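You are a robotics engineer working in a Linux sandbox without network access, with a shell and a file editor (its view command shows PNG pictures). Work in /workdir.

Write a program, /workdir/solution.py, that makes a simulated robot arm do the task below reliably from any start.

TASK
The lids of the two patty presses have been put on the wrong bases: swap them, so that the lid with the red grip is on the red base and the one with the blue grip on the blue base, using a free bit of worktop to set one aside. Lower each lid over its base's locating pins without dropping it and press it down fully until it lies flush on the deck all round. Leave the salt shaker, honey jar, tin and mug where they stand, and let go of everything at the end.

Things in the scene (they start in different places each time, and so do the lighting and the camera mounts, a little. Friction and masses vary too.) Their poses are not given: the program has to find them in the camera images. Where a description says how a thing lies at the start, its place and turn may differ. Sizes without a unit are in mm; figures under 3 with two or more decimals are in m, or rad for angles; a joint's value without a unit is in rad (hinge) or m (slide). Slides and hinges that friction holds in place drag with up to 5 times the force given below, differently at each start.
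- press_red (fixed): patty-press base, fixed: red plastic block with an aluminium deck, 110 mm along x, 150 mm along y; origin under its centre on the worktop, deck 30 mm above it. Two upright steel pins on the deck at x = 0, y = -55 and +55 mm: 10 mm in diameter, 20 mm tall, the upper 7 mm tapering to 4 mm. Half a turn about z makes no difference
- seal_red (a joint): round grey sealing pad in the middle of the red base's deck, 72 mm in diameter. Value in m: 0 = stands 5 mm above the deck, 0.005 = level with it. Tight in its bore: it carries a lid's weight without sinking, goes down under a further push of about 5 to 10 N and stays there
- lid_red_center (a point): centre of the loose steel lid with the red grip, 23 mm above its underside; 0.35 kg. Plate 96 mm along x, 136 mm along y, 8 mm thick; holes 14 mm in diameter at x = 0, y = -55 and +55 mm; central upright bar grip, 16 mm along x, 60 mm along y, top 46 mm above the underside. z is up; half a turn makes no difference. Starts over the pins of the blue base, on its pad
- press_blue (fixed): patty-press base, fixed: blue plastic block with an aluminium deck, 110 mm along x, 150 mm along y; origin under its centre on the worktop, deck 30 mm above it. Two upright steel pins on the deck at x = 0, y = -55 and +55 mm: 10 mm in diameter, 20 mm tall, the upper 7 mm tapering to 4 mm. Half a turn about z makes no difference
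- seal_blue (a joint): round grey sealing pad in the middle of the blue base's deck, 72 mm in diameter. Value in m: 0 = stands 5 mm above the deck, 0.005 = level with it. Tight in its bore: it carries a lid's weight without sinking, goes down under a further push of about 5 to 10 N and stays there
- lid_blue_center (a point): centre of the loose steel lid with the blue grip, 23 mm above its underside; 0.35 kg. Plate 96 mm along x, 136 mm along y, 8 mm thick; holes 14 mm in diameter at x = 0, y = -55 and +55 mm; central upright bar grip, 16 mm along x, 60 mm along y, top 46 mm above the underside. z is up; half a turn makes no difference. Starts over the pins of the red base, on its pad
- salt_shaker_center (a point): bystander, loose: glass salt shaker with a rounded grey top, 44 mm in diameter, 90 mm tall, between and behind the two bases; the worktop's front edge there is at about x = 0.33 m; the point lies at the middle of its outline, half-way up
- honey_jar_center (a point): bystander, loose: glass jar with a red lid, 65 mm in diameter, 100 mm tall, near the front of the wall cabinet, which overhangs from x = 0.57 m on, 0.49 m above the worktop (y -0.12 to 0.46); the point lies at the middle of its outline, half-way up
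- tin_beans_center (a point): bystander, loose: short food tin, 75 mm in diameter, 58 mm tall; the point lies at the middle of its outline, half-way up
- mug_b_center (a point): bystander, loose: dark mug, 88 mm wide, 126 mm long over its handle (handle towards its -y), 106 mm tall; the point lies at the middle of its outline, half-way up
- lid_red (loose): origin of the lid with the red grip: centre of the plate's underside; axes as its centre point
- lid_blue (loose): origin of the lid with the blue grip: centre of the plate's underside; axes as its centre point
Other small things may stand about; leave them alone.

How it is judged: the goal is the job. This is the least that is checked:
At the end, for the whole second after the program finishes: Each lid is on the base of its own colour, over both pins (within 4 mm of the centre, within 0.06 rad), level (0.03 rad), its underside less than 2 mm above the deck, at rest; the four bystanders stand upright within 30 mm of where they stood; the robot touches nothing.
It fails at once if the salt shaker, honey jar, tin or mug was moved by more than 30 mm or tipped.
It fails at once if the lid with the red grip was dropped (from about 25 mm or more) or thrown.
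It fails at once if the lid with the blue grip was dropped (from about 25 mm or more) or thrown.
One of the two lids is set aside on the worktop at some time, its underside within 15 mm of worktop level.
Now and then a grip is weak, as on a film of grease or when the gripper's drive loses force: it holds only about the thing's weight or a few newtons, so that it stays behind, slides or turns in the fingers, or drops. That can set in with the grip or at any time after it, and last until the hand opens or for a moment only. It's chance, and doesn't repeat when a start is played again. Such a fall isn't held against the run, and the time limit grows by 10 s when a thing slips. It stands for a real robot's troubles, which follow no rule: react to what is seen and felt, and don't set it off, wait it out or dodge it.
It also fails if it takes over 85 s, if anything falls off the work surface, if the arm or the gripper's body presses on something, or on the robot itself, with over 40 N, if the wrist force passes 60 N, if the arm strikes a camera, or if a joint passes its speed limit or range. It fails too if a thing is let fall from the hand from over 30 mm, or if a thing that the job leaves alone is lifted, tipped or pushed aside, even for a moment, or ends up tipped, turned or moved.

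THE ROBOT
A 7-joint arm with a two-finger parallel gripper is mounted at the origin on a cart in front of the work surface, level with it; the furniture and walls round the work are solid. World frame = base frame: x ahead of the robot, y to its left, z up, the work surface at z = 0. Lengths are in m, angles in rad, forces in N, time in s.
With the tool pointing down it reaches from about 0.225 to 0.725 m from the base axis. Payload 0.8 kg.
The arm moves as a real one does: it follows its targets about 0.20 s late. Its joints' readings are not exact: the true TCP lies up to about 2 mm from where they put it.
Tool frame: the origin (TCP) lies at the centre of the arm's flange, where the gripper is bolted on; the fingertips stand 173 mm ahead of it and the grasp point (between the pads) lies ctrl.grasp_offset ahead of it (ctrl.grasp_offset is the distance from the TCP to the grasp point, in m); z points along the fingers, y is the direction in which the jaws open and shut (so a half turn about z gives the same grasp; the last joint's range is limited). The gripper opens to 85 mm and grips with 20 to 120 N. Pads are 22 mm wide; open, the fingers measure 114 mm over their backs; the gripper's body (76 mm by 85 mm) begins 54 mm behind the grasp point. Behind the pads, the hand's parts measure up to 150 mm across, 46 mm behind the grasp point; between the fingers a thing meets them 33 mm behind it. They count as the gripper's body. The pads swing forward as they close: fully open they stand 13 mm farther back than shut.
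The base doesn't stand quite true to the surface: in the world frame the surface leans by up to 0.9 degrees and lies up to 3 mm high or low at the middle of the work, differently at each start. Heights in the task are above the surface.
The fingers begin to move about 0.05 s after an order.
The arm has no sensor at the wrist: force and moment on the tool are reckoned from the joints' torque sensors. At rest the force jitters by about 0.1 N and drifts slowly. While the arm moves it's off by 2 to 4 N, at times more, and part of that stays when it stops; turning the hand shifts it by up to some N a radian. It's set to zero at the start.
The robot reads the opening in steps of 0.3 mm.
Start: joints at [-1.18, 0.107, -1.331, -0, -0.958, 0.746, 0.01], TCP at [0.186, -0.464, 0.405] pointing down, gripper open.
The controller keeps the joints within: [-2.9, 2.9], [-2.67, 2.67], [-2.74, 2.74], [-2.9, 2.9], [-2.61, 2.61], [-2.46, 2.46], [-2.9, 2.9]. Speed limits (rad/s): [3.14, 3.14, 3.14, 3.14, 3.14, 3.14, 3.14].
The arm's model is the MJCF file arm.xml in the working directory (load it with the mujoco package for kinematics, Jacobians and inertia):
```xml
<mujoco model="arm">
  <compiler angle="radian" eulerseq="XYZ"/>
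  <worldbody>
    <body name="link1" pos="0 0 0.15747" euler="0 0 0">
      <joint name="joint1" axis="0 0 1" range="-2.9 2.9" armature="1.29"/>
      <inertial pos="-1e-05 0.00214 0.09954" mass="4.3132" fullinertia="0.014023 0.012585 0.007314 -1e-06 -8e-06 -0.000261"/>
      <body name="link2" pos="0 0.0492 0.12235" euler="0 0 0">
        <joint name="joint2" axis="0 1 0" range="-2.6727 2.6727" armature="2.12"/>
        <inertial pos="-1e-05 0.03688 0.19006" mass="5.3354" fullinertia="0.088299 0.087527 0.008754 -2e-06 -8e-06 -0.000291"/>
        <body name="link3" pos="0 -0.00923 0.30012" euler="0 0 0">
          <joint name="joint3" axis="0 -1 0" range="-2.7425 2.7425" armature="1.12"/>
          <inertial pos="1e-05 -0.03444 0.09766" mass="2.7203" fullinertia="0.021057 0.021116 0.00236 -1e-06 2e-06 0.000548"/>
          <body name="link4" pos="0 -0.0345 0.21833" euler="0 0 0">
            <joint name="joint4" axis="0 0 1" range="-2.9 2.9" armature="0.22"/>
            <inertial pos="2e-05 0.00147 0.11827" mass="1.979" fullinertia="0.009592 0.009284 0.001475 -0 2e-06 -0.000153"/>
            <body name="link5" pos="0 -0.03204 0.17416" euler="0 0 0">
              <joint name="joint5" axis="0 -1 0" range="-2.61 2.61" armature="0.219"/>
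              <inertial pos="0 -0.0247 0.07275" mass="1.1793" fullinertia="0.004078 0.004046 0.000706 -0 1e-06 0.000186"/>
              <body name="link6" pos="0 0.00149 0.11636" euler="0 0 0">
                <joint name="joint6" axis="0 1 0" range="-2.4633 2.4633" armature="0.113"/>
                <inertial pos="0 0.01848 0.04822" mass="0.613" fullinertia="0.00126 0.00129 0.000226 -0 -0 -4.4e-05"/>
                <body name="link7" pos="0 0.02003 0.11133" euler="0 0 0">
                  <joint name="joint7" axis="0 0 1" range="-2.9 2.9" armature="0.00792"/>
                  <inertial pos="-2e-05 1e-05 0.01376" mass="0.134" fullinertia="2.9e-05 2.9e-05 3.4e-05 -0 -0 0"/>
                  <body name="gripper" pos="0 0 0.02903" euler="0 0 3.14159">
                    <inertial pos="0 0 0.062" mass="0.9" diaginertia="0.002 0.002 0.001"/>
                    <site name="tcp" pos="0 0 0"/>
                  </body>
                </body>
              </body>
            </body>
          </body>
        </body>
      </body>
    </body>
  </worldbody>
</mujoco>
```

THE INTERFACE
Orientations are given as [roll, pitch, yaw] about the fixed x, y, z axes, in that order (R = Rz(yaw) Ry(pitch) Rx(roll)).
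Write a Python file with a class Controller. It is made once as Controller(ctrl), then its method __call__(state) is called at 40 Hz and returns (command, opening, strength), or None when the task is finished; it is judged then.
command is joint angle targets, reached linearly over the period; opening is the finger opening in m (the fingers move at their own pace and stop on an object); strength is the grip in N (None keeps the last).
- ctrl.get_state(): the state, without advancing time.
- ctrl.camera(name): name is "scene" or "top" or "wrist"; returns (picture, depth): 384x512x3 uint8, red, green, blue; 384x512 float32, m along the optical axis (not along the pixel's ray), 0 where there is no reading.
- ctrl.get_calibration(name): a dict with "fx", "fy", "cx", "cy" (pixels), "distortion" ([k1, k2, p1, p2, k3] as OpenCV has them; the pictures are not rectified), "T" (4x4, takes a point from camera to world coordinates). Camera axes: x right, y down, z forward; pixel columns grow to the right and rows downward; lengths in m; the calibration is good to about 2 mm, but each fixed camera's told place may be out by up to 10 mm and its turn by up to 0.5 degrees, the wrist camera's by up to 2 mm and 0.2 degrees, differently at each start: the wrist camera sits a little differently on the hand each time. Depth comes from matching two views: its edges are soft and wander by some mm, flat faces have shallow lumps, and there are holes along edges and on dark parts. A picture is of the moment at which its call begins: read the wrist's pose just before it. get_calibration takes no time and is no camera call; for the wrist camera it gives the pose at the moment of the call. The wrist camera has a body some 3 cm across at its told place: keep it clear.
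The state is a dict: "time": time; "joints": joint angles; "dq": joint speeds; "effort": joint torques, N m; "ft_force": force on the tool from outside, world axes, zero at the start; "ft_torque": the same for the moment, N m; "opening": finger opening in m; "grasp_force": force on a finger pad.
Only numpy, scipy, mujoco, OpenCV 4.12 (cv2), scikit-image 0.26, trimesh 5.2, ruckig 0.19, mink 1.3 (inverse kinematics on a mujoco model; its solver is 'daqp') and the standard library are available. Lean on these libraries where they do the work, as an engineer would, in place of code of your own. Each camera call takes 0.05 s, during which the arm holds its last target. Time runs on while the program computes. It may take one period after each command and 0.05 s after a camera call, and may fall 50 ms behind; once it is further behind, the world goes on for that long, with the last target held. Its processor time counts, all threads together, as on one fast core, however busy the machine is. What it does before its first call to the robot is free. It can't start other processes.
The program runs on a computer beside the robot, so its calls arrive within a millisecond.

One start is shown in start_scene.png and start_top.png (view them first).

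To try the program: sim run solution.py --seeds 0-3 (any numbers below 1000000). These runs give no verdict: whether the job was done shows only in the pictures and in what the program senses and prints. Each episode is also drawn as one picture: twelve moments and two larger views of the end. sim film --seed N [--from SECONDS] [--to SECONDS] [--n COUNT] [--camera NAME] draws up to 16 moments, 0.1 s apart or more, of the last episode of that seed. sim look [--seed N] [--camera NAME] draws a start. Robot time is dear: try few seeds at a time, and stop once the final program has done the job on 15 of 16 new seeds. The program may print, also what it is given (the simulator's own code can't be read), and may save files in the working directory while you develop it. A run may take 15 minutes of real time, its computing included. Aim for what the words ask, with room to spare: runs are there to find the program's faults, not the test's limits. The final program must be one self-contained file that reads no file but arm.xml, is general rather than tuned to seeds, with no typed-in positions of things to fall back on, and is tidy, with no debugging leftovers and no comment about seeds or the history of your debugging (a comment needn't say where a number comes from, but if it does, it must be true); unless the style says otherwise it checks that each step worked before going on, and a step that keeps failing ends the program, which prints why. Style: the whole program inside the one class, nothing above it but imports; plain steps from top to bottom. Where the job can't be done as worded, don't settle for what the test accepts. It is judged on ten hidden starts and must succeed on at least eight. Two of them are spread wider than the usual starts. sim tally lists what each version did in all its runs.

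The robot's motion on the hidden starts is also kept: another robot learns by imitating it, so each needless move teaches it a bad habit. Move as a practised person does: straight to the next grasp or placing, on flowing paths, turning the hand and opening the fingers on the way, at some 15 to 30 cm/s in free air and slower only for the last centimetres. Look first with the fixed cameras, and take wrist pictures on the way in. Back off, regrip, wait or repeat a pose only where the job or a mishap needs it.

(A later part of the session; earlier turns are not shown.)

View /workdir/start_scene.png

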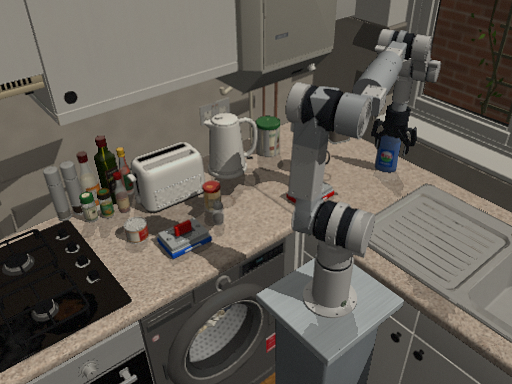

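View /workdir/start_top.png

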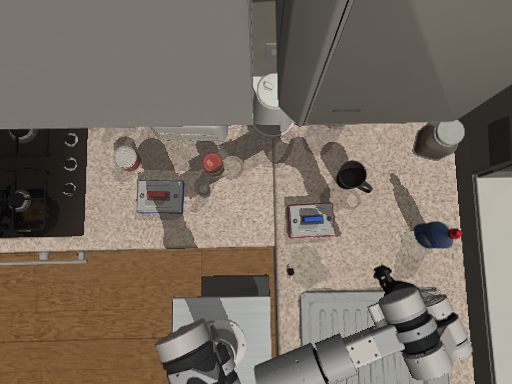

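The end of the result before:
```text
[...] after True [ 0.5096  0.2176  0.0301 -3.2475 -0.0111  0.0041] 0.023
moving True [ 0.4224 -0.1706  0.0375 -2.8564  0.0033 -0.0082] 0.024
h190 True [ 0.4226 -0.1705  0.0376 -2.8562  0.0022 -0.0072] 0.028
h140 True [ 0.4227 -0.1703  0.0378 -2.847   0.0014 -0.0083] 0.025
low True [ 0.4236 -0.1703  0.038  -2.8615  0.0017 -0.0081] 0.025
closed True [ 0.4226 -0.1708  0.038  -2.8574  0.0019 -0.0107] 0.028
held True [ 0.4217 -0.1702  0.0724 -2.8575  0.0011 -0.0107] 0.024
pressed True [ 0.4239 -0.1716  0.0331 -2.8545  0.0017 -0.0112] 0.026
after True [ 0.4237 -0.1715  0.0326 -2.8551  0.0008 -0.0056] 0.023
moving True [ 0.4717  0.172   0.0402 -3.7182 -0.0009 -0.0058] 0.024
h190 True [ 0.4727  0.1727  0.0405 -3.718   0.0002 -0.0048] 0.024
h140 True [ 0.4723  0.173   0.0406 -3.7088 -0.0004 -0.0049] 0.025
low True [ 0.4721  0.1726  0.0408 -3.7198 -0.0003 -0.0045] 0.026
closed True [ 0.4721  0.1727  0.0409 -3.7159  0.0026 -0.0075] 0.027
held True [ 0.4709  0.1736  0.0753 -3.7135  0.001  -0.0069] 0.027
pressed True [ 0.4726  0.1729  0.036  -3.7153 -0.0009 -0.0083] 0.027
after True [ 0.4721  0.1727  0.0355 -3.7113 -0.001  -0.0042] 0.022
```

```bash
cd /workdir; python - <<'E'
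s=open('solution.py').read()
a=s.index('        for camera in ("top", "scene"):\n            view = self.capture(camera)'); b=s.index('        order = sorted(')
s=s[:a]+'''        self.overview = self.capture("top")
        self.fit_worktop(self.overview, (0.03, 0.015, 0.008, 0.005))
        for colour in ("red", "blue"):
            lid = self.find_lid(self.overview, colour)
            if lid is None:
                raise self.GiveUp(f"the top camera doesn't show the {colour} lid")
            self.lids[colour] = self.on_worktop(lid[:2, 3], self.yaw_of(lid), self.height(lid[:3, 3]))
'''+s[b:]
s=s.replace('''((overhead, ("wrist", "top", "scene")), (self.start, ("top", "scene")))''','''((overhead, ("wrist", "top")), (self.start, ("top",)))''')
s=s.replace('''            normal = np.linalg.eigh(np.cov(plate.T))[1][:, 0]
''','''            if self.height(plate.mean(0)) < self.PLATE_TOP / 2:
                continue
            normal = np.linalg.eigh(np.cov(plate.T))[1][:, 0]
''')
open('solution.py','w').write(s)
E
cat > dev/go.sh <<'E'
cd /workdir; python dev/wrap.py $2; sim run dev/dbg.py --seeds $1 > out.txt; if [ -z "$Q" ]; then while read -r l; do echo "$l"; case "$l" in /workdir/data/run_*) cat "$l.txt";; esac; done < out.txt; else cat out.txt; fi
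E
bash dev/go.sh 0-1
```

```text
seed 0: stopped at 23.30 s: the program stopped with an error, or used up its computing time (23.3 s)
peaks (forces smoothed over 0.04 s; joint_speed as a share of its limit): {'wrist_N': 29.07, 'joint_speed': 0.44}
printed:
Traceback (most recent call last):
File "/workdir/dev/dbg.py", line 748, in __call__
pickle.dump(dict(log=s.log,views=s.views,free=getattr(s,'free',None),heights=getattr(s,'heights',None)),open(n+'.pkl','wb'))
~~~~~~~~~~~^^^^^^^^^^^^^^^^^^^^^^^^^^^^^^^^^^^^^^^^^^^^^^^^^^^^^^^^^^^^^^^^^^^^^^^^^^^^^^^^^^^^^^^^^^^^^^^^^^^^^^^^^^^^^^^^^
OSError: [Errno 27] File too large
Both lids lie flush on their own bases.
/workdir/data/run_1799218188718617904
1.77 look reach red ok cpu 111 inhand [ -14.2  -15.3 -123.4] rot [-0.028 -0.002  0.002] h 35.0..35.4 F [ 0.3  0.6 -1.4]
2.05 look reach red ok cpu 74 inhand [   6.2   -4.3 -100.2] rot [-0.015 -0.003 -0.   ] h 35.1..35.2 F [ 1.6  0.8 -0.2]
plan red [ 0.423 -0.171  0.038 -2.851] -> [ 2.800e-01 -4.200e-01  1.000e-03 -2.978e+00] [array([ 0., -0.]), np.float64(0.07), np.float64(0.07)]
3.25 look lift red ok cpu 54 inhand [  1.5  -0.7 -34.3] rot [ 0.001  0.    -0.003] h 47.4..48.8 F [ 1.  -0.3 -0.9]
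3.90 look carry red ok cpu 60 inhand [  1.5  -0.8 -34.2] rot [ 0.     0.001 -0.003] h 69.8..70.2 F [ 1.1  1.1 -2.2]
4.40 look carry red ok cpu 71 inhand [  1.5  -0.8 -34.2] rot [ 0.001 -0.    -0.004] h 70.0..70.3 F [ 0.4  0.1 -3. ]
5.58 look set_down red ok cpu 57 inhand [  1.6  -0.5 -34.3] rot [ 0.002 -0.    -0.009] h -0.1..0.3 F [-0.6  1.2  5. ]
6.15 look withdraw red ok cpu 35 inhand [  0.4   1.2 -43.5] rot [-0.006  0.002 -0.003] h -0.4..0.0 F [0.6 2.1 0.2]
9.03 look reach blue ok cpu 63 inhand [   7.3  -27.8 -114.4] rot [-0.062  0.006  0.001] h 35.1..35.3 F [ 2.4 -4.5  2.6]
9.30 look reach blue ok cpu 92 inhand [  3.7  -2.3 -97.8] rot [-0.014  0.004  0.006] h 35.2..35.2 F [ 4.7 -3.7  4.8]
plan blue [ 0.472  0.173  0.041 -3.711] -> [ 0.422 -0.171  0.033 -2.864] [array([-0.028,  0.004]), np.float64(0.07), np.float64(0.07)]
10.50 look lift blue ok cpu 54 inhand [  1.4   0.4 -34.1] rot [-0.002  0.001 -0.003] h 48.0..48.3 F [ 1.3  2.3 -2.1]
11.12 look carry blue ok cpu 40 inhand [  1.4   0.2 -34.2] rot [-0.     0.001 -0.001] h 70.5..70.8 F [ 0.1  3.4 -2.7]
11.85 look carry blue ok cpu 48 inhand [  1.5   0.2 -34.1] rot [-0.     0.001 -0.002] h 72.1..72.5 F [-2.5  5.9 -3.2]
13.47 look press blue ok cpu 50 inhand [  1.7   0.4 -34.1] rot [-0.001 -0.001 -0.007] h 30.1..30.4 F [-6.6  0.9 25.1] onbase [-1.4  1.5  0.5] -0.000
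14.62 look withdraw blue ok cpu 82 inhand [  0.7   1.  -44.1] rot [-0.002  0.001 -0.002] h 30.0..30.1 F [-0.9 -1.6  0.7] onbase [-1.8  1.3  0.3] -0.001
16.10 look reach red ok cpu 46 inhand [  16.   21. -148.] rot [ 0.006 -0.     0.001] h -0.2..-0.1 F [0.6 0.3 3.9]
16.38 look reach red ok cpu 61 inhand [   4.1   -3.2 -122.2] rot [ 0.004 -0.004 -0.01 ] h -0.2..0.0 F [-0.2 -1.7  6.3]
plan red [ 2.800e-01 -4.200e-01  1.000e-03 -2.975e+00] -> [ 0.473  0.171  0.035 -3.714] [array([-0.047,  0.015]), np.float64(0.07), np.float64(0.07)]
17.62 look lift red ok cpu 33 inhand [  1.5  -0.3 -34.4] rot [ 0.002  0.001 -0.004] h 15.0..17.5 F [-1.6  1.1 -6.4]
18.50 look carry red ok cpu 60 inhand [  1.5  -0.5 -34.4] rot [ 0.001  0.    -0.004] h 70.1..70.8 F [ 0.2 -1.4 -1.3]
19.12 look carry red ok cpu 85 inhand [  1.4  -0.5 -34.4] rot [-0.002  0.001 -0.003] h 71.7..72.7 F [ 1.6 -0.9 -2.1]
19.75 look carry red ok cpu 68 inhand [  1.2  -0.5 -34.4] rot [-0.002  0.    -0.003] h 71.6..72.0 F [ 2.6 -2.3 -2.6]
20.23 look carry red ok cpu 90 inhand [  1.6  -0.4 -34.4] rot [ 0.002  0.    -0.004] h 71.9..72.5 F [ 2.6 -4.1 -3.3]
21.75 look press red ok cpu 43 inhand [  1.8   0.  -34.4] rot [-0.001 -0.002 -0.004] h 30.0..30.5 F [-2.  -1.6 30.6] onbase [-1.2 -1.2  0.5] -0.004
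22.85 look withdraw red ok cpu 52 inhand [  1.   -0.9 -44.2] rot [-0.003 -0.001 -0.004] h 30.1..30.3 F [-0.1 -0.1  0.9] onbase [-1.5 -1.4  0.4] -0.006
seed 1: stopped at 20.37 s: the program stopped with an error, or used up its computing time (20.37 s)
peaks (forces smoothed over 0.04 s; joint_speed as a share of its limit): {'wrist_N': 27.39, 'joint_speed': 0.4}
printed:
Traceback (most recent call last):
File "/workdir/dev/dbg.py", line 748, in __call__
pickle.dump(dict(log=s.log,views=s.views,free=getattr(s,'free',None),heights=getattr(s,'heights',None)),open(n+'.pkl','wb'))
~~~~~~~~~~~^^^^^^^^^^^^^^^^^^^^^^^^^^^^^^^^^^^^^^^^^^^^^^^^^^^^^^^^^^^^^^^^^^^^^^^^^^^^^^^^^^^^^^^^^^^^^^^^^^^^^^^^^^^^^^^^^
OSError: [Errno 27] File too large
Both lids lie flush on their own bases.
/workdir/data/run_1799218180829166879
1.90 look reach blue ok cpu 107 inhand [ -22.8   12.6 -114.5] rot [-0.083 -0.006  0.008] h 35.0..35.1 F [2.3 0.4 0.8]
2.17 look reach blue ok cpu 70 inhand [  1.6  11.9 -93.9] rot [-0.08  -0.009  0.002] h 34.9..35.2 F [0.5 2.  0.1]
plan blue [ 0.486 -0.185  0.036 -2.6  ] -> [ 4.400e-01 -1.500e-02  1.000e-03 -2.646e+00] [array([-0., -0.]), np.float64(0.07), np.float64(0.07)]
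3.40 look lift blue ok cpu 49 inhand [ -0.6  -0.2 -34.4] rot [-0.003 -0.    -0.003] h 49.4..51.0 F [ 0.2 -1.  -1.1]
4.12 look carry blue ok cpu 66 inhand [ -0.7  -0.2 -34.4] rot [-0.001  0.    -0.002] h 70.6..71.0 F [ 2.7 -3.5 -1.9]
5.22 look set_down blue ok cpu 48 inhand [ -0.6   0.3 -34.4] rot [-0.001  0.002 -0.004] h -0.2..0.4 F [-0.7 -1.2  4.7]
5.80 look withdraw blue ok cpu 51 inhand [ -3.4   1.6 -43.7] rot [-0.006  0.005  0.001] h -0.1..0.0 F [-1.2 -2.2  0.9]
7.28 look reach red ok cpu 51 inhand [ -12.5  -29.3 -112.9] rot [-0.035  0.002  0.007] h 35.0..35.2 F [-3.6 -3.2  3. ]
7.55 look reach red ok cpu 77 inhand [ -7.4  -3.9 -95. ] rot [0.029 0.004 0.008] h 35.0..35.1 F [-5.5 -2.8  3.7]
plan red [ 0.507  0.218  0.035 -3.249] -> [ 0.485 -0.185  0.031 -2.596] [array([-0.064,  0.004]), np.float64(0.07), np.float64(0.07)]
8.78 look lift red ok cpu 42 inhand [ -0.6  -0.1 -34.4] rot [ 0.002 -0.    -0.004] h 49.6..50.2 F [ 0.6  1.6 -4.2]
9.40 look carry red ok cpu 69 inhand [ -0.6  -0.1 -34.5] rot [ 0.005  0.001 -0.002] h 70.2..70.6 F [ 1.6  2.2 -4.5]
10.03 look carry red ok cpu 53 inhand [ -0.5  -0.2 -34.5] rot [ 0.005  0.    -0.003] h 71.6..72.5 F [ 2.8  2.  -3.1]
10.43 look carry red ok cpu 67 inhand [ -0.6  -0.1 -34.4] rot [ 0.002  0.001 -0.003] h 72.1..72.5 F [ 3.3  3.5 -2.7]
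12.12 look press red ok cpu 72 inhand [ -0.5   0.2 -34.4] rot [ 0.001 -0.002 -0.009] h 29.9..30.4 F [-4.4  2.1 24.5] onbase [-1.4  2.   0.1] -0.001
13.20 look withdraw red ok cpu 29 inhand [ -1.8   1.2 -44.1] rot [-0.004  0.001 -0.004] h 30.0..30.1 F [-0.9  0.9  0.8] onbase [-1.8  2.2  0.1] -0.007
14.28 look reach blue ok cpu 77 inhand [  -5.3  -25.6 -149.8] rot [-0.003 -0.001 -0.004] h 0.0..0.2 F [-1.1  1.3  3. ]
14.55 look reach blue ok cpu 85 inhand [   2.4   -4.4 -122.3] rot [-0.007 -0.007 -0.006] h 0.0..0.2 F [0.5 2.  3.9]
plan blue [ 4.410e-01 -1.600e-02  1.000e-03 -2.652e+00] -> [ 0.509  0.217  0.03  -3.251] [array([-0.037,  0.011]), np.float64(0.07), np.float64(0.07)]
15.82 look lift blue ok cpu 47 inhand [ -0.6  -0.5 -34.6] rot [ 0.004 -0.    -0.004] h 16.5..18.4 F [-0.1  2.6 -4.4]
16.70 look carry blue ok cpu 74 inhand [ -0.6  -0.7 -34.6] rot [ 0.003 -0.001 -0.004] h 69.3..69.8 F [-0.7 -0.9 -1.3]
17.10 look carry blue ok cpu 59 inhand [ -0.6  -0.6 -34.5] rot [ 0.005 -0.    -0.004] h 69.2..69.7 F [-1.6  0.5 -2.3]
18.77 look press blue ok cpu 76 inhand [ -0.3  -0.3 -34.6] rot [ 0.005 -0.003 -0.006] h 29.9..30.4 F [-6.5 -4.2 24.1] onbase [-1.2 -0.4  0.2] 0.001
19.93 look withdraw blue ok cpu 53 inhand [ -1.5  -1.  -44. ] rot [ 0.004  0.    -0.005] h 30.0..30.2 F [-1.3 -1.5  0.3] onbase [-1.4 -0.5  0.1] -0.001
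seed 0 drawn, picture: /workdir/pics/film_24_0.png
seed 1 drawn, picture: /workdir/pics/film_24_1.png
2 run
```

```bash
cd /workdir; rm data/run_*; python - <<'E'
s=open('dev/wrap.py').read()
s=s.replace("s.views.append(s.last); ","")
s=s.replace("if v is None: print(txt)","if v is None:\n            print(txt)\n            if len(s.views)<4: s.views.append(s.last)")
open('dev/wrap.py','w').write(s)
E
Q=1 bash dev/go.sh 0,2,3; cat > dev/plot.py <<'E'
import pickle,glob,cv2,numpy as np,sys
fs=sorted(glob.glob('data/run*.pkl'))[-int(sys.argv[1]):] if sys.argv[1].isdigit() else sys.argv[1:]
rows=[]
for f in fs:
    d=pickle.load(open(f,'rb'));L=d['log'];t=np.array([l['time'] for l in L]);P=np.array([l['pose'] for l in L]);F=np.array([l['ft_force'] for l in L])
    im=np.full((400,1400,3),255,'u1');X=t/max(t[-1],24)*1400
    def pl(y,c,x=X): cv2.polylines(im,[np.c_[x,390-y].astype('i4')],False,c,1,cv2.LINE_AA)
    for k in range(0,400,100): cv2.line(im,(0,390-k),(1400,390-k),(220,)*3)
    for k in range(int(t[-1])+1): x=int(k/max(t[-1],24)*1400);cv2.line(im,(x,0),(x,400),(235,)*3);cv2.putText(im,str(k),(x,12),0,.4,(0,0,0))
    v=np.linalg.norm(np.diff(P[:,:3],axis=0),axis=1)/np.diff(t)
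    pl(v*1000,(0,0,0),(X[1:]+X[:-1])/2);pl(P[:,2]*1500,(255,0,0));pl(F[:,2]*5+50,(0,0,255));pl(np.array([l['opening'] for l in L])*1500,(0,160,0))
    print(f,'gaps',np.round(np.diff(t)[np.diff(t)>.03],3))
    g=d['heights'];m=cv2.applyColorMap(np.clip((g+.02)/.14*255,0,255).astype('u1'),cv2.COLORMAP_TURBO);m[d['free']]=255
    m=cv2.resize(m,None,fx=3,fy=3,interpolation=0)
    cv2.polylines(m,[((P[:,[1,0]]-[-.7,.15])/.005*3).astype('i4')],False,(200,0,200),1);m=m[::-1,::-1][:,130:]
    m=np.pad(m,((0,40),(0,0),(0,0)))
    rows.append(np.hstack([im,m]))
cv2.imwrite('m.png',np.vstack(rows))
E
python dev/plot.py 3
```

View /workdir/m.png

View /workdir/pics/film_24_1.png

```text
seed 0: ran (24.6 s)
  peaks (forces smoothed over 0.04 s; joint_speed as a share of its limit): {'wrist_N': 29.07, 'joint_speed': 0.44}
  printed:
    Both lids lie flush on their own bases.
    /workdir/data/run_1799218271762634863
seed 2: ran (25.92 s)
  peaks (forces smoothed over 0.04 s; joint_speed as a share of its limit): {'wrist_N': 30.79, 'joint_speed': 0.35}
  printed:
    4.4 s, red lid: it slid in the fingers as it was lifted
    Both lids lie flush on their own bases.
    /workdir/data/run_1799218306283677049
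seed 3: ran (4.29 s, 0.07 s of it while the program computed)
  peaks (forces smoothed over 0.04 s; joint_speed as a share of its limit): {'wrist_N': 5.96, 'joint_speed': 0.25}
  printed:
    Giving up: there is no free bit of worktop for a lid
    /workdir/data/run_1799218229464437260
seed 0 drawn, picture: /workdir/pics/film_27_0.png
seed 2 drawn, picture: /workdir/pics/film_27_2.png
seed 3 drawn, picture: /workdir/pics/film_27_3.png
3 run
data/run_1799218229464437260.pkl gaps [0.142 0.075 0.075]
data/run_1799218271762634863.pkl gaps [0.075 0.075 0.075 0.075 0.075 0.075 0.075 0.075 0.075 0.075 0.075 0.075
 0.075 0.075 0.075 0.075 0.075 0.075 0.075 0.075 0.075 0.075 0.075 0.075]
data/run_1799218306283677049.pkl gaps [0.075 0.075 0.075 0.075 0.125 0.075 0.075 0.075 0.075 0.075 0.075 0.075
 0.075 0.075 0.075 0.075 0.075 0.075 0.075 0.075 0.075 0.075 0.075 0.075
 0.075 0.075]
```

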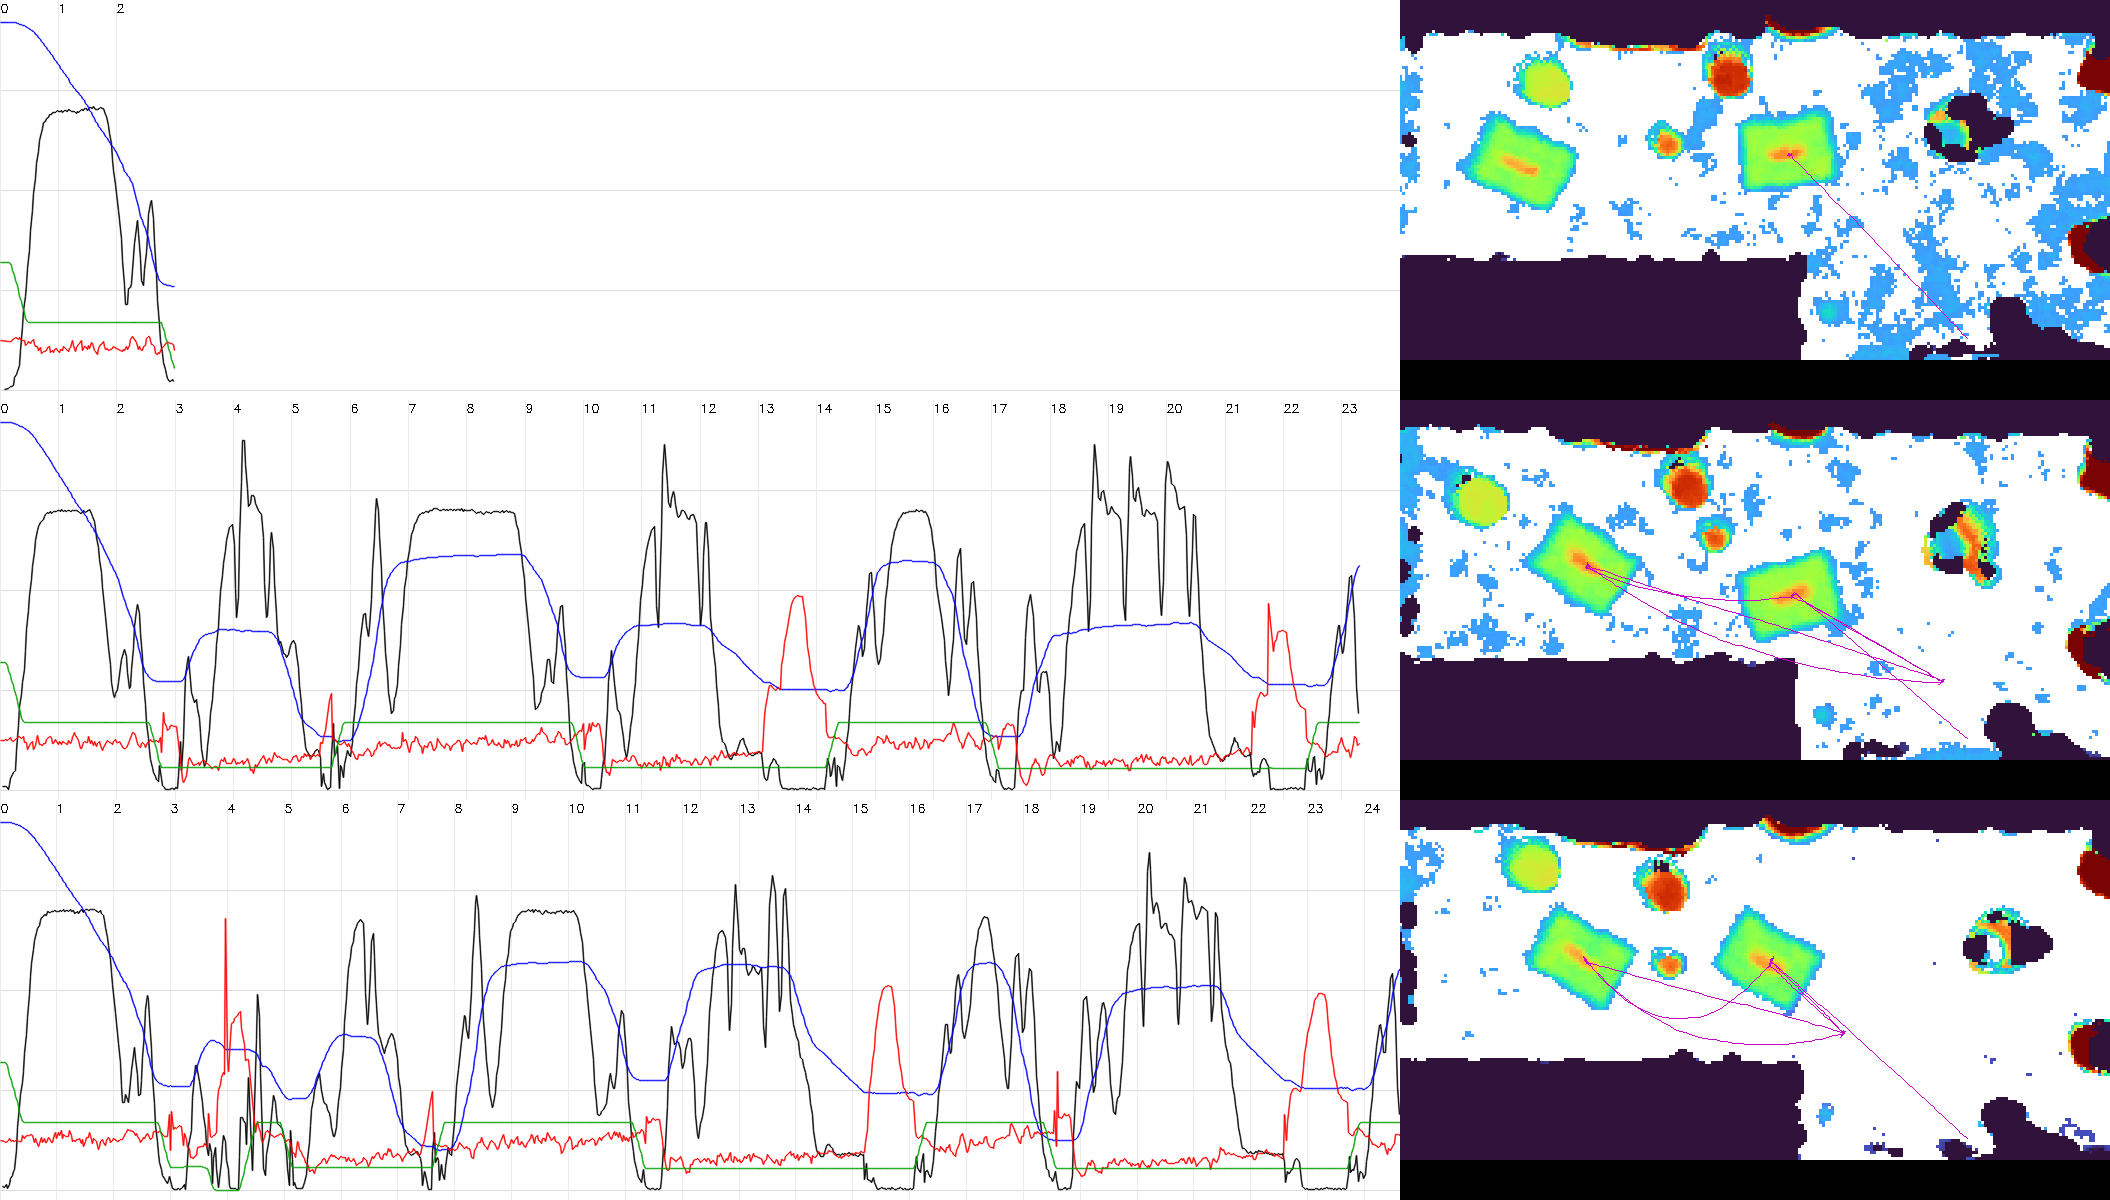

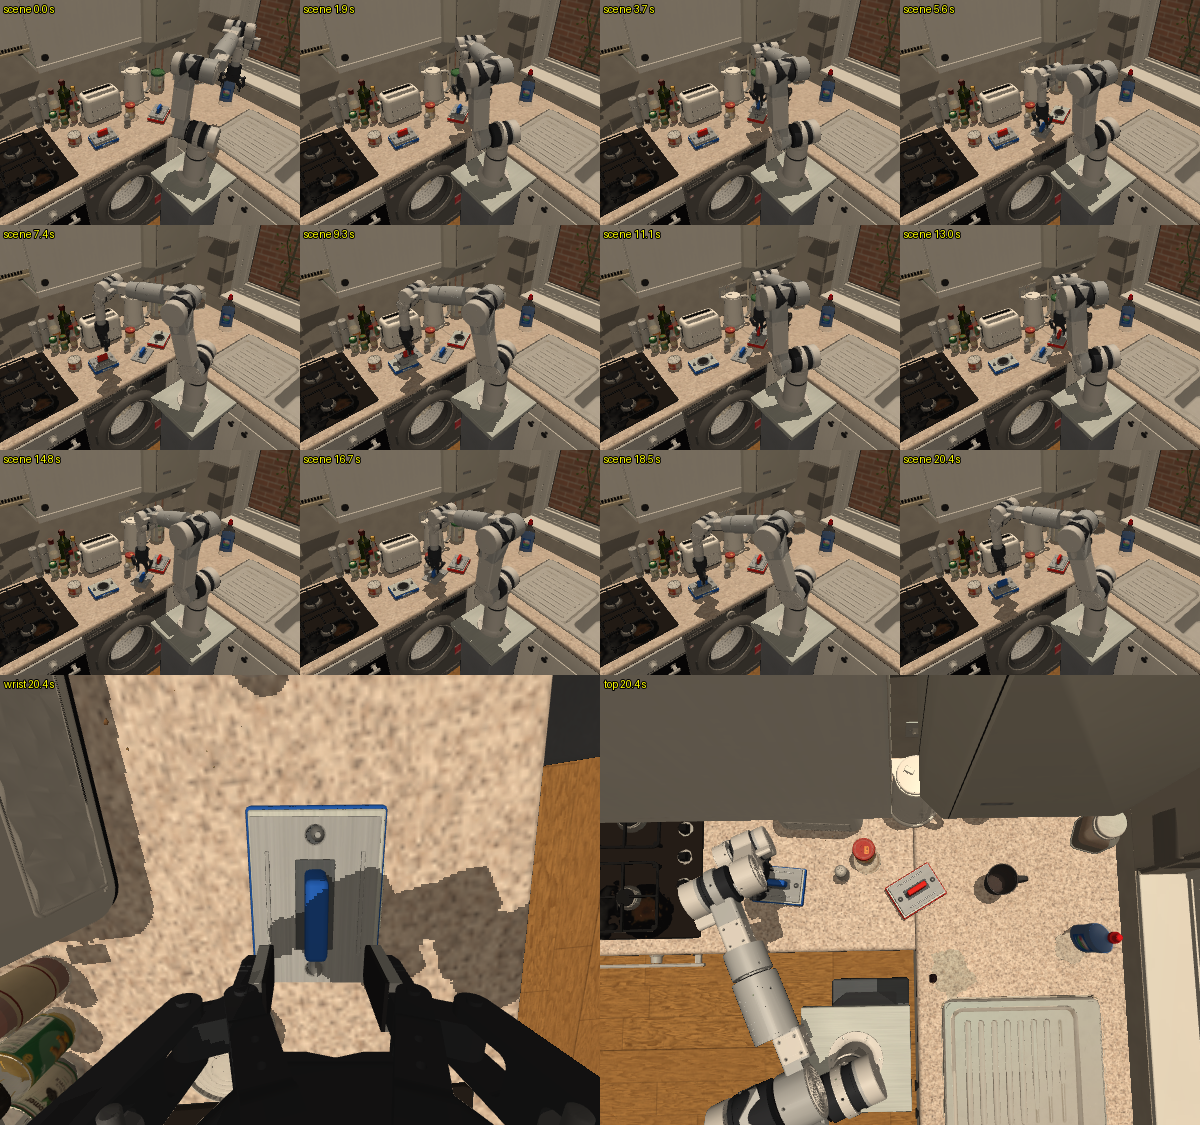

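```bash
cd /workdir; rm data/run_*; python - <<'E'
s=open('solution.py').read()
def rep(a,b,n=1):
    global s
    assert s.count(a)>=1,a
    s=s.replace(a,b)
def between(a,b,new):
    global s
    i=s.index(a);j=s.index(b,i);s=s[:i]+new+s[j:]

rep("PRESS_FORCES = (24.0, 34.0, 43.0, 50.0)","PRESS_FORCES = (21.0, 32.0, 42.0, 50.0)")
rep("CARRY_HEIGHT = 0.070 ","CARRY_HEIGHT = 0.075 ")
rep('''        self.in_hand = None              # frame''','''        self.free = None                 # cells of the map with nothing on them
        self.in_hand = None              # frame''')
rep('if not hasattr(self, "free"):','if self.free is None:')
rep('''        self.fit_worktop(self.overview, (0.03, 0.015, 0.008, 0.005))
''','''        self.fit_worktop(self.overview, (0.03, 0.015, 0.008, 0.005))
        self.overview.heights = self.height(self.overview.points)
''')
rep('''                yield from self.release()
                yield from self.withdraw(colour)
''','''                yield from self.release(colour)
''')
rep('''                yield from self.run_until(lambda: self.height(self.hand[:3, 3]) > 0.085)
''','''                yield from self.run_until(lambda: self.height(self.target_pose()) > 0.105)
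''')
between("    def carry(","    def set_down(",'''    def carry(self, colour, target, clearance):
        """Lifts the held lid and carries it to `clearance` above the target frame, watching it for slips."""
        bow, height, first_height = self.plan_carry(colour, target)
        yield from self.lift(colour, height, first_height)
        cruise = target @ self.raised(height - self.height(target[:3, 3]))
        stroke = self.move(self.holding_pose(cruise), self.FAST, bow)

        # Look before the lid comes over the pins, before it goes down, and whenever the grip is felt to give.
        for mark in (0.18, 0.05) if stroke.length > 0.26 else (0.05,):
            while True:
                firm, soonest = self.state["grasp_force"], self.clock + 0.2
                yield from self.run_until(lambda: stroke.left < mark or (
                    self.clock > soonest and abs(self.state["grasp_force"] - firm) > 0.2 * self.STRENGTH), self.check_carry)
                yield from self.look_at_held(colour)
                self.move(self.holding_pose(cruise), self.NEAR)
                if stroke.left < mark:
                    break
        self.move(self.holding_pose(target @ self.raised(clearance)), self.NEAR)
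        yield from self.run_until(lambda: self.time_left() < 0.1, self.check_carry)

    def lift(self, colour, height, first_height):
        """Lifts straight up until the lid may move off; one that slides in the fingers is left to be gripped afresh."""
        rest, hold, start = self.lowest(self.lids[colour]), self.in_hand[2, 3], self.hand[2, 3]
        rise = max(height - rest, 0.0)
        self.move(self.goal + [0, 0, rise, 0, 0, 0], self.NEAR)
        if rise > 0.015:
            yield from self.run_until(lambda: self.hand[2, 3] > start + 0.005, self.check_carry)
            yield from self.look_at_held(colour)
        if hold - self.in_hand[2, 3] > 0.0045 and rest < self.PIN_TOP:
            self.halt()
            risen = self.lowest(self.lids[colour]) - rest
            if risen > 0.003:
                self.move(self.pose_of(self.hand) - [0, 0, risen, 0, 0, 0], self.NEAR)
                yield from self.run_until(lambda: not self.strokes, self.check_held)
                yield from self.run_for(0.15)
            yield from self.open_fingers()
            raise self.Mishap("it slid in the fingers as it was lifted")
        yield from self.run_until(
            lambda: self.lowest(self.frame_of(self.target_pose()) @ self.in_hand) > first_height - 0.015 or not self.strokes,
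            self.check_carry)

''')
rep("        self.look_at_held(colour)\n        if self.lowest","        yield from self.look_at_held(colour)\n        if self.lowest")
rep("            self.look_at_held(colour)\n","            yield from self.look_at_held(colour)\n")
between("    def release(","    def recover(",'''    def release(self, colour):
        """Rises, opens as the load comes off the arm, and looks at the lid that it has let go of."""
        start = self.hand[2, 3]
        self.move(self.at_height(self.goal, self.TRAVEL_HEIGHT), self.FAST)
        yield from self.run_until(lambda: self.target_pose()[2] > start - 0.002)
        yield from self.open_fingers()
        yield from self.run_until(lambda: self.hand[2, 3] > start + 0.005)
        yield from self.look_for(colour)

    def open_fingers(self):
        self.opening, self.in_hand = self.OPEN, None
        yield from self.run_until(lambda: self.state["opening"] > 0.022, timeout=1.0)

''')
rep('''self.state["opening"] > 0.012 and self.look(colour) is not None:''','''self.state["opening"] > 0.012 and (yield from self.look(colour)):''')
rep('''elif self.look(colour) is not None:''','''elif (yield from self.look(colour)):''')
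rep('''        view = self.capture("wrist")
''','''        if self.strokes:
            yield self.command(lead=self.PERIOD)    # the target stands still during the picture
        view = self.capture("wrist")
''')
rep('''            view = self.look(colour)
            if view is not None:''','''            view = yield from self.look(colour)
            if view:''')
rep('''        if self.look(colour) is not None:
''','''        if (yield from self.look(colour)):
''')
between("    def command(","        for stroke in self.strokes:\n            stroke.time",'''    def command(self, lead=0.0):
        """Advances the strokes by a period, catching up on the time that a picture took, and solves for the joints."""
        due = self.ctrl.get_state()["time"] + self.PERIOD + lead
        step, self.clock = np.clip(due - self.clock, 0.0, 2 * self.PERIOD), due
''')
rep("heights = cv2.medianBlur(self.height(self.overview.points).astype(np.float32), 3)","heights = cv2.medianBlur(self.overview.heights, 3)")
rep('''        grid = np.where(grid > -1, grid, cv2.medianBlur(grid, 5))
''','''        grid = np.where(grid > -1, grid, cv2.medianBlur(grid, 5))

        # Dark things give no depth: a gap in the middle of the worktop counts as a thing as tall as the mug.
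        worktop = cv2.morphologyEx(np.uint8(grid > -0.02), cv2.MORPH_CLOSE, np.ones((25, 25)))
        grid[cv2.morphologyEx(worktop & (grid == -1), cv2.MORPH_OPEN, np.ones((4, 4))) > 0] = self.MUG_TOP
        self.over_worktop = cv2.erode(worktop, np.ones((9, 9))) > 0
''')
between("        self.over_worktop = cv2.erode(cv2.morph","\n    def grid_of","")
rep("    PIN_PLAY = 0.002\n","    PIN_PLAY = 0.002\n    MUG_TOP = 0.106\n")
rep("cv2.medianBlur(self.height(view.points).astype(np.float32), 5)","cv2.medianBlur(self.height(view.points), 5)")
rep("(1 + 1.5 * risky.mean())","(1 + risky.mean())")
open('solution.py','w').write(s)
s=open('dev/wrap.py').read()
rep("v=super().look(c)","v=yield from super().look(c)")
rep("release withdraw recover","release recover")
rep("('press','withdraw')","('press','release')")
open('dev/wrap.py','w').write(s)
E
Q=1 bash dev/go.sh 2-5; python dev/plot.py 4
```

View /workdir/m.png

```text
seed 2: ran (22.05 s, 0.05 s of it while the program computed)
  peaks (forces smoothed over 0.04 s; joint_speed as a share of its limit): {'wrist_N': 24.75, 'joint_speed': 0.35}
  printed:
    Both lids lie flush on their own bases.
    /workdir/data/run_1799218513572722587
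seed 3: ran (22.72 s)
  peaks (forces smoothed over 0.04 s; joint_speed as a share of its limit): {'wrist_N': 24.82, 'joint_speed': 0.38}
  printed:
    16.4 s, blue lid: it slid in the fingers as it was lifted
    Both lids lie flush on their own bases.
    /workdir/data/run_1799218518667888593
seed 4: ran (20.18 s, 0.08 s of it while the program computed)
  peaks (forces smoothed over 0.04 s; joint_speed as a share of its limit): {'wrist_N': 25.72, 'joint_speed': 0.4}
  printed:
    Both lids lie flush on their own bases.
    /workdir/data/run_1799218503301935720
seed 5: ran (20.72 s, 0.12 s of it while the program computed)
  peaks (forces smoothed over 0.04 s; joint_speed as a share of its limit): {'wrist_N': 20.09, 'joint_speed': 0.32}
  printed:
    Both lids lie flush on their own bases.
    /workdir/data/run_1799218507017817793
seed 2 drawn, picture: /workdir/pics/film_31_2.png
seed 3 drawn, picture: /workdir/pics/film_31_3.png
seed 4 drawn, picture: /workdir/pics/film_31_4.png
seed 5 drawn, picture: /workdir/pics/film_31_5.png
4 run
data/run_1799218503301935720.pkl gaps [0.158 0.075 0.075 0.075 0.075 0.075 0.075 0.075 0.075 0.075 0.075 0.075
 0.075 0.075 0.075 0.075 0.075 0.075 0.075 0.075]
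data/run_1799218507017817793.pkl gaps [0.2   0.075 0.075 0.075 0.075 0.075 0.075 0.075 0.075 0.075 0.075 0.075
 0.075 0.075 0.075 0.075 0.075 0.075 0.075 0.075 0.075]
data/run_1799218513572722587.pkl gaps [0.075 0.125 0.075 0.075 0.075 0.075 0.075 0.075 0.075 0.075 0.075 0.075
 0.075 0.075 0.075 0.075 0.075 0.075 0.075 0.075 0.075]
data/run_1799218518667888593.pkl gaps [0.075 0.075 0.075 0.075 0.075 0.075 0.075 0.075 0.075 0.075 0.075 0.075
 0.075 0.075 0.075 0.075 0.075 0.075 0.075 0.075 0.075 0.075 0.075]
```

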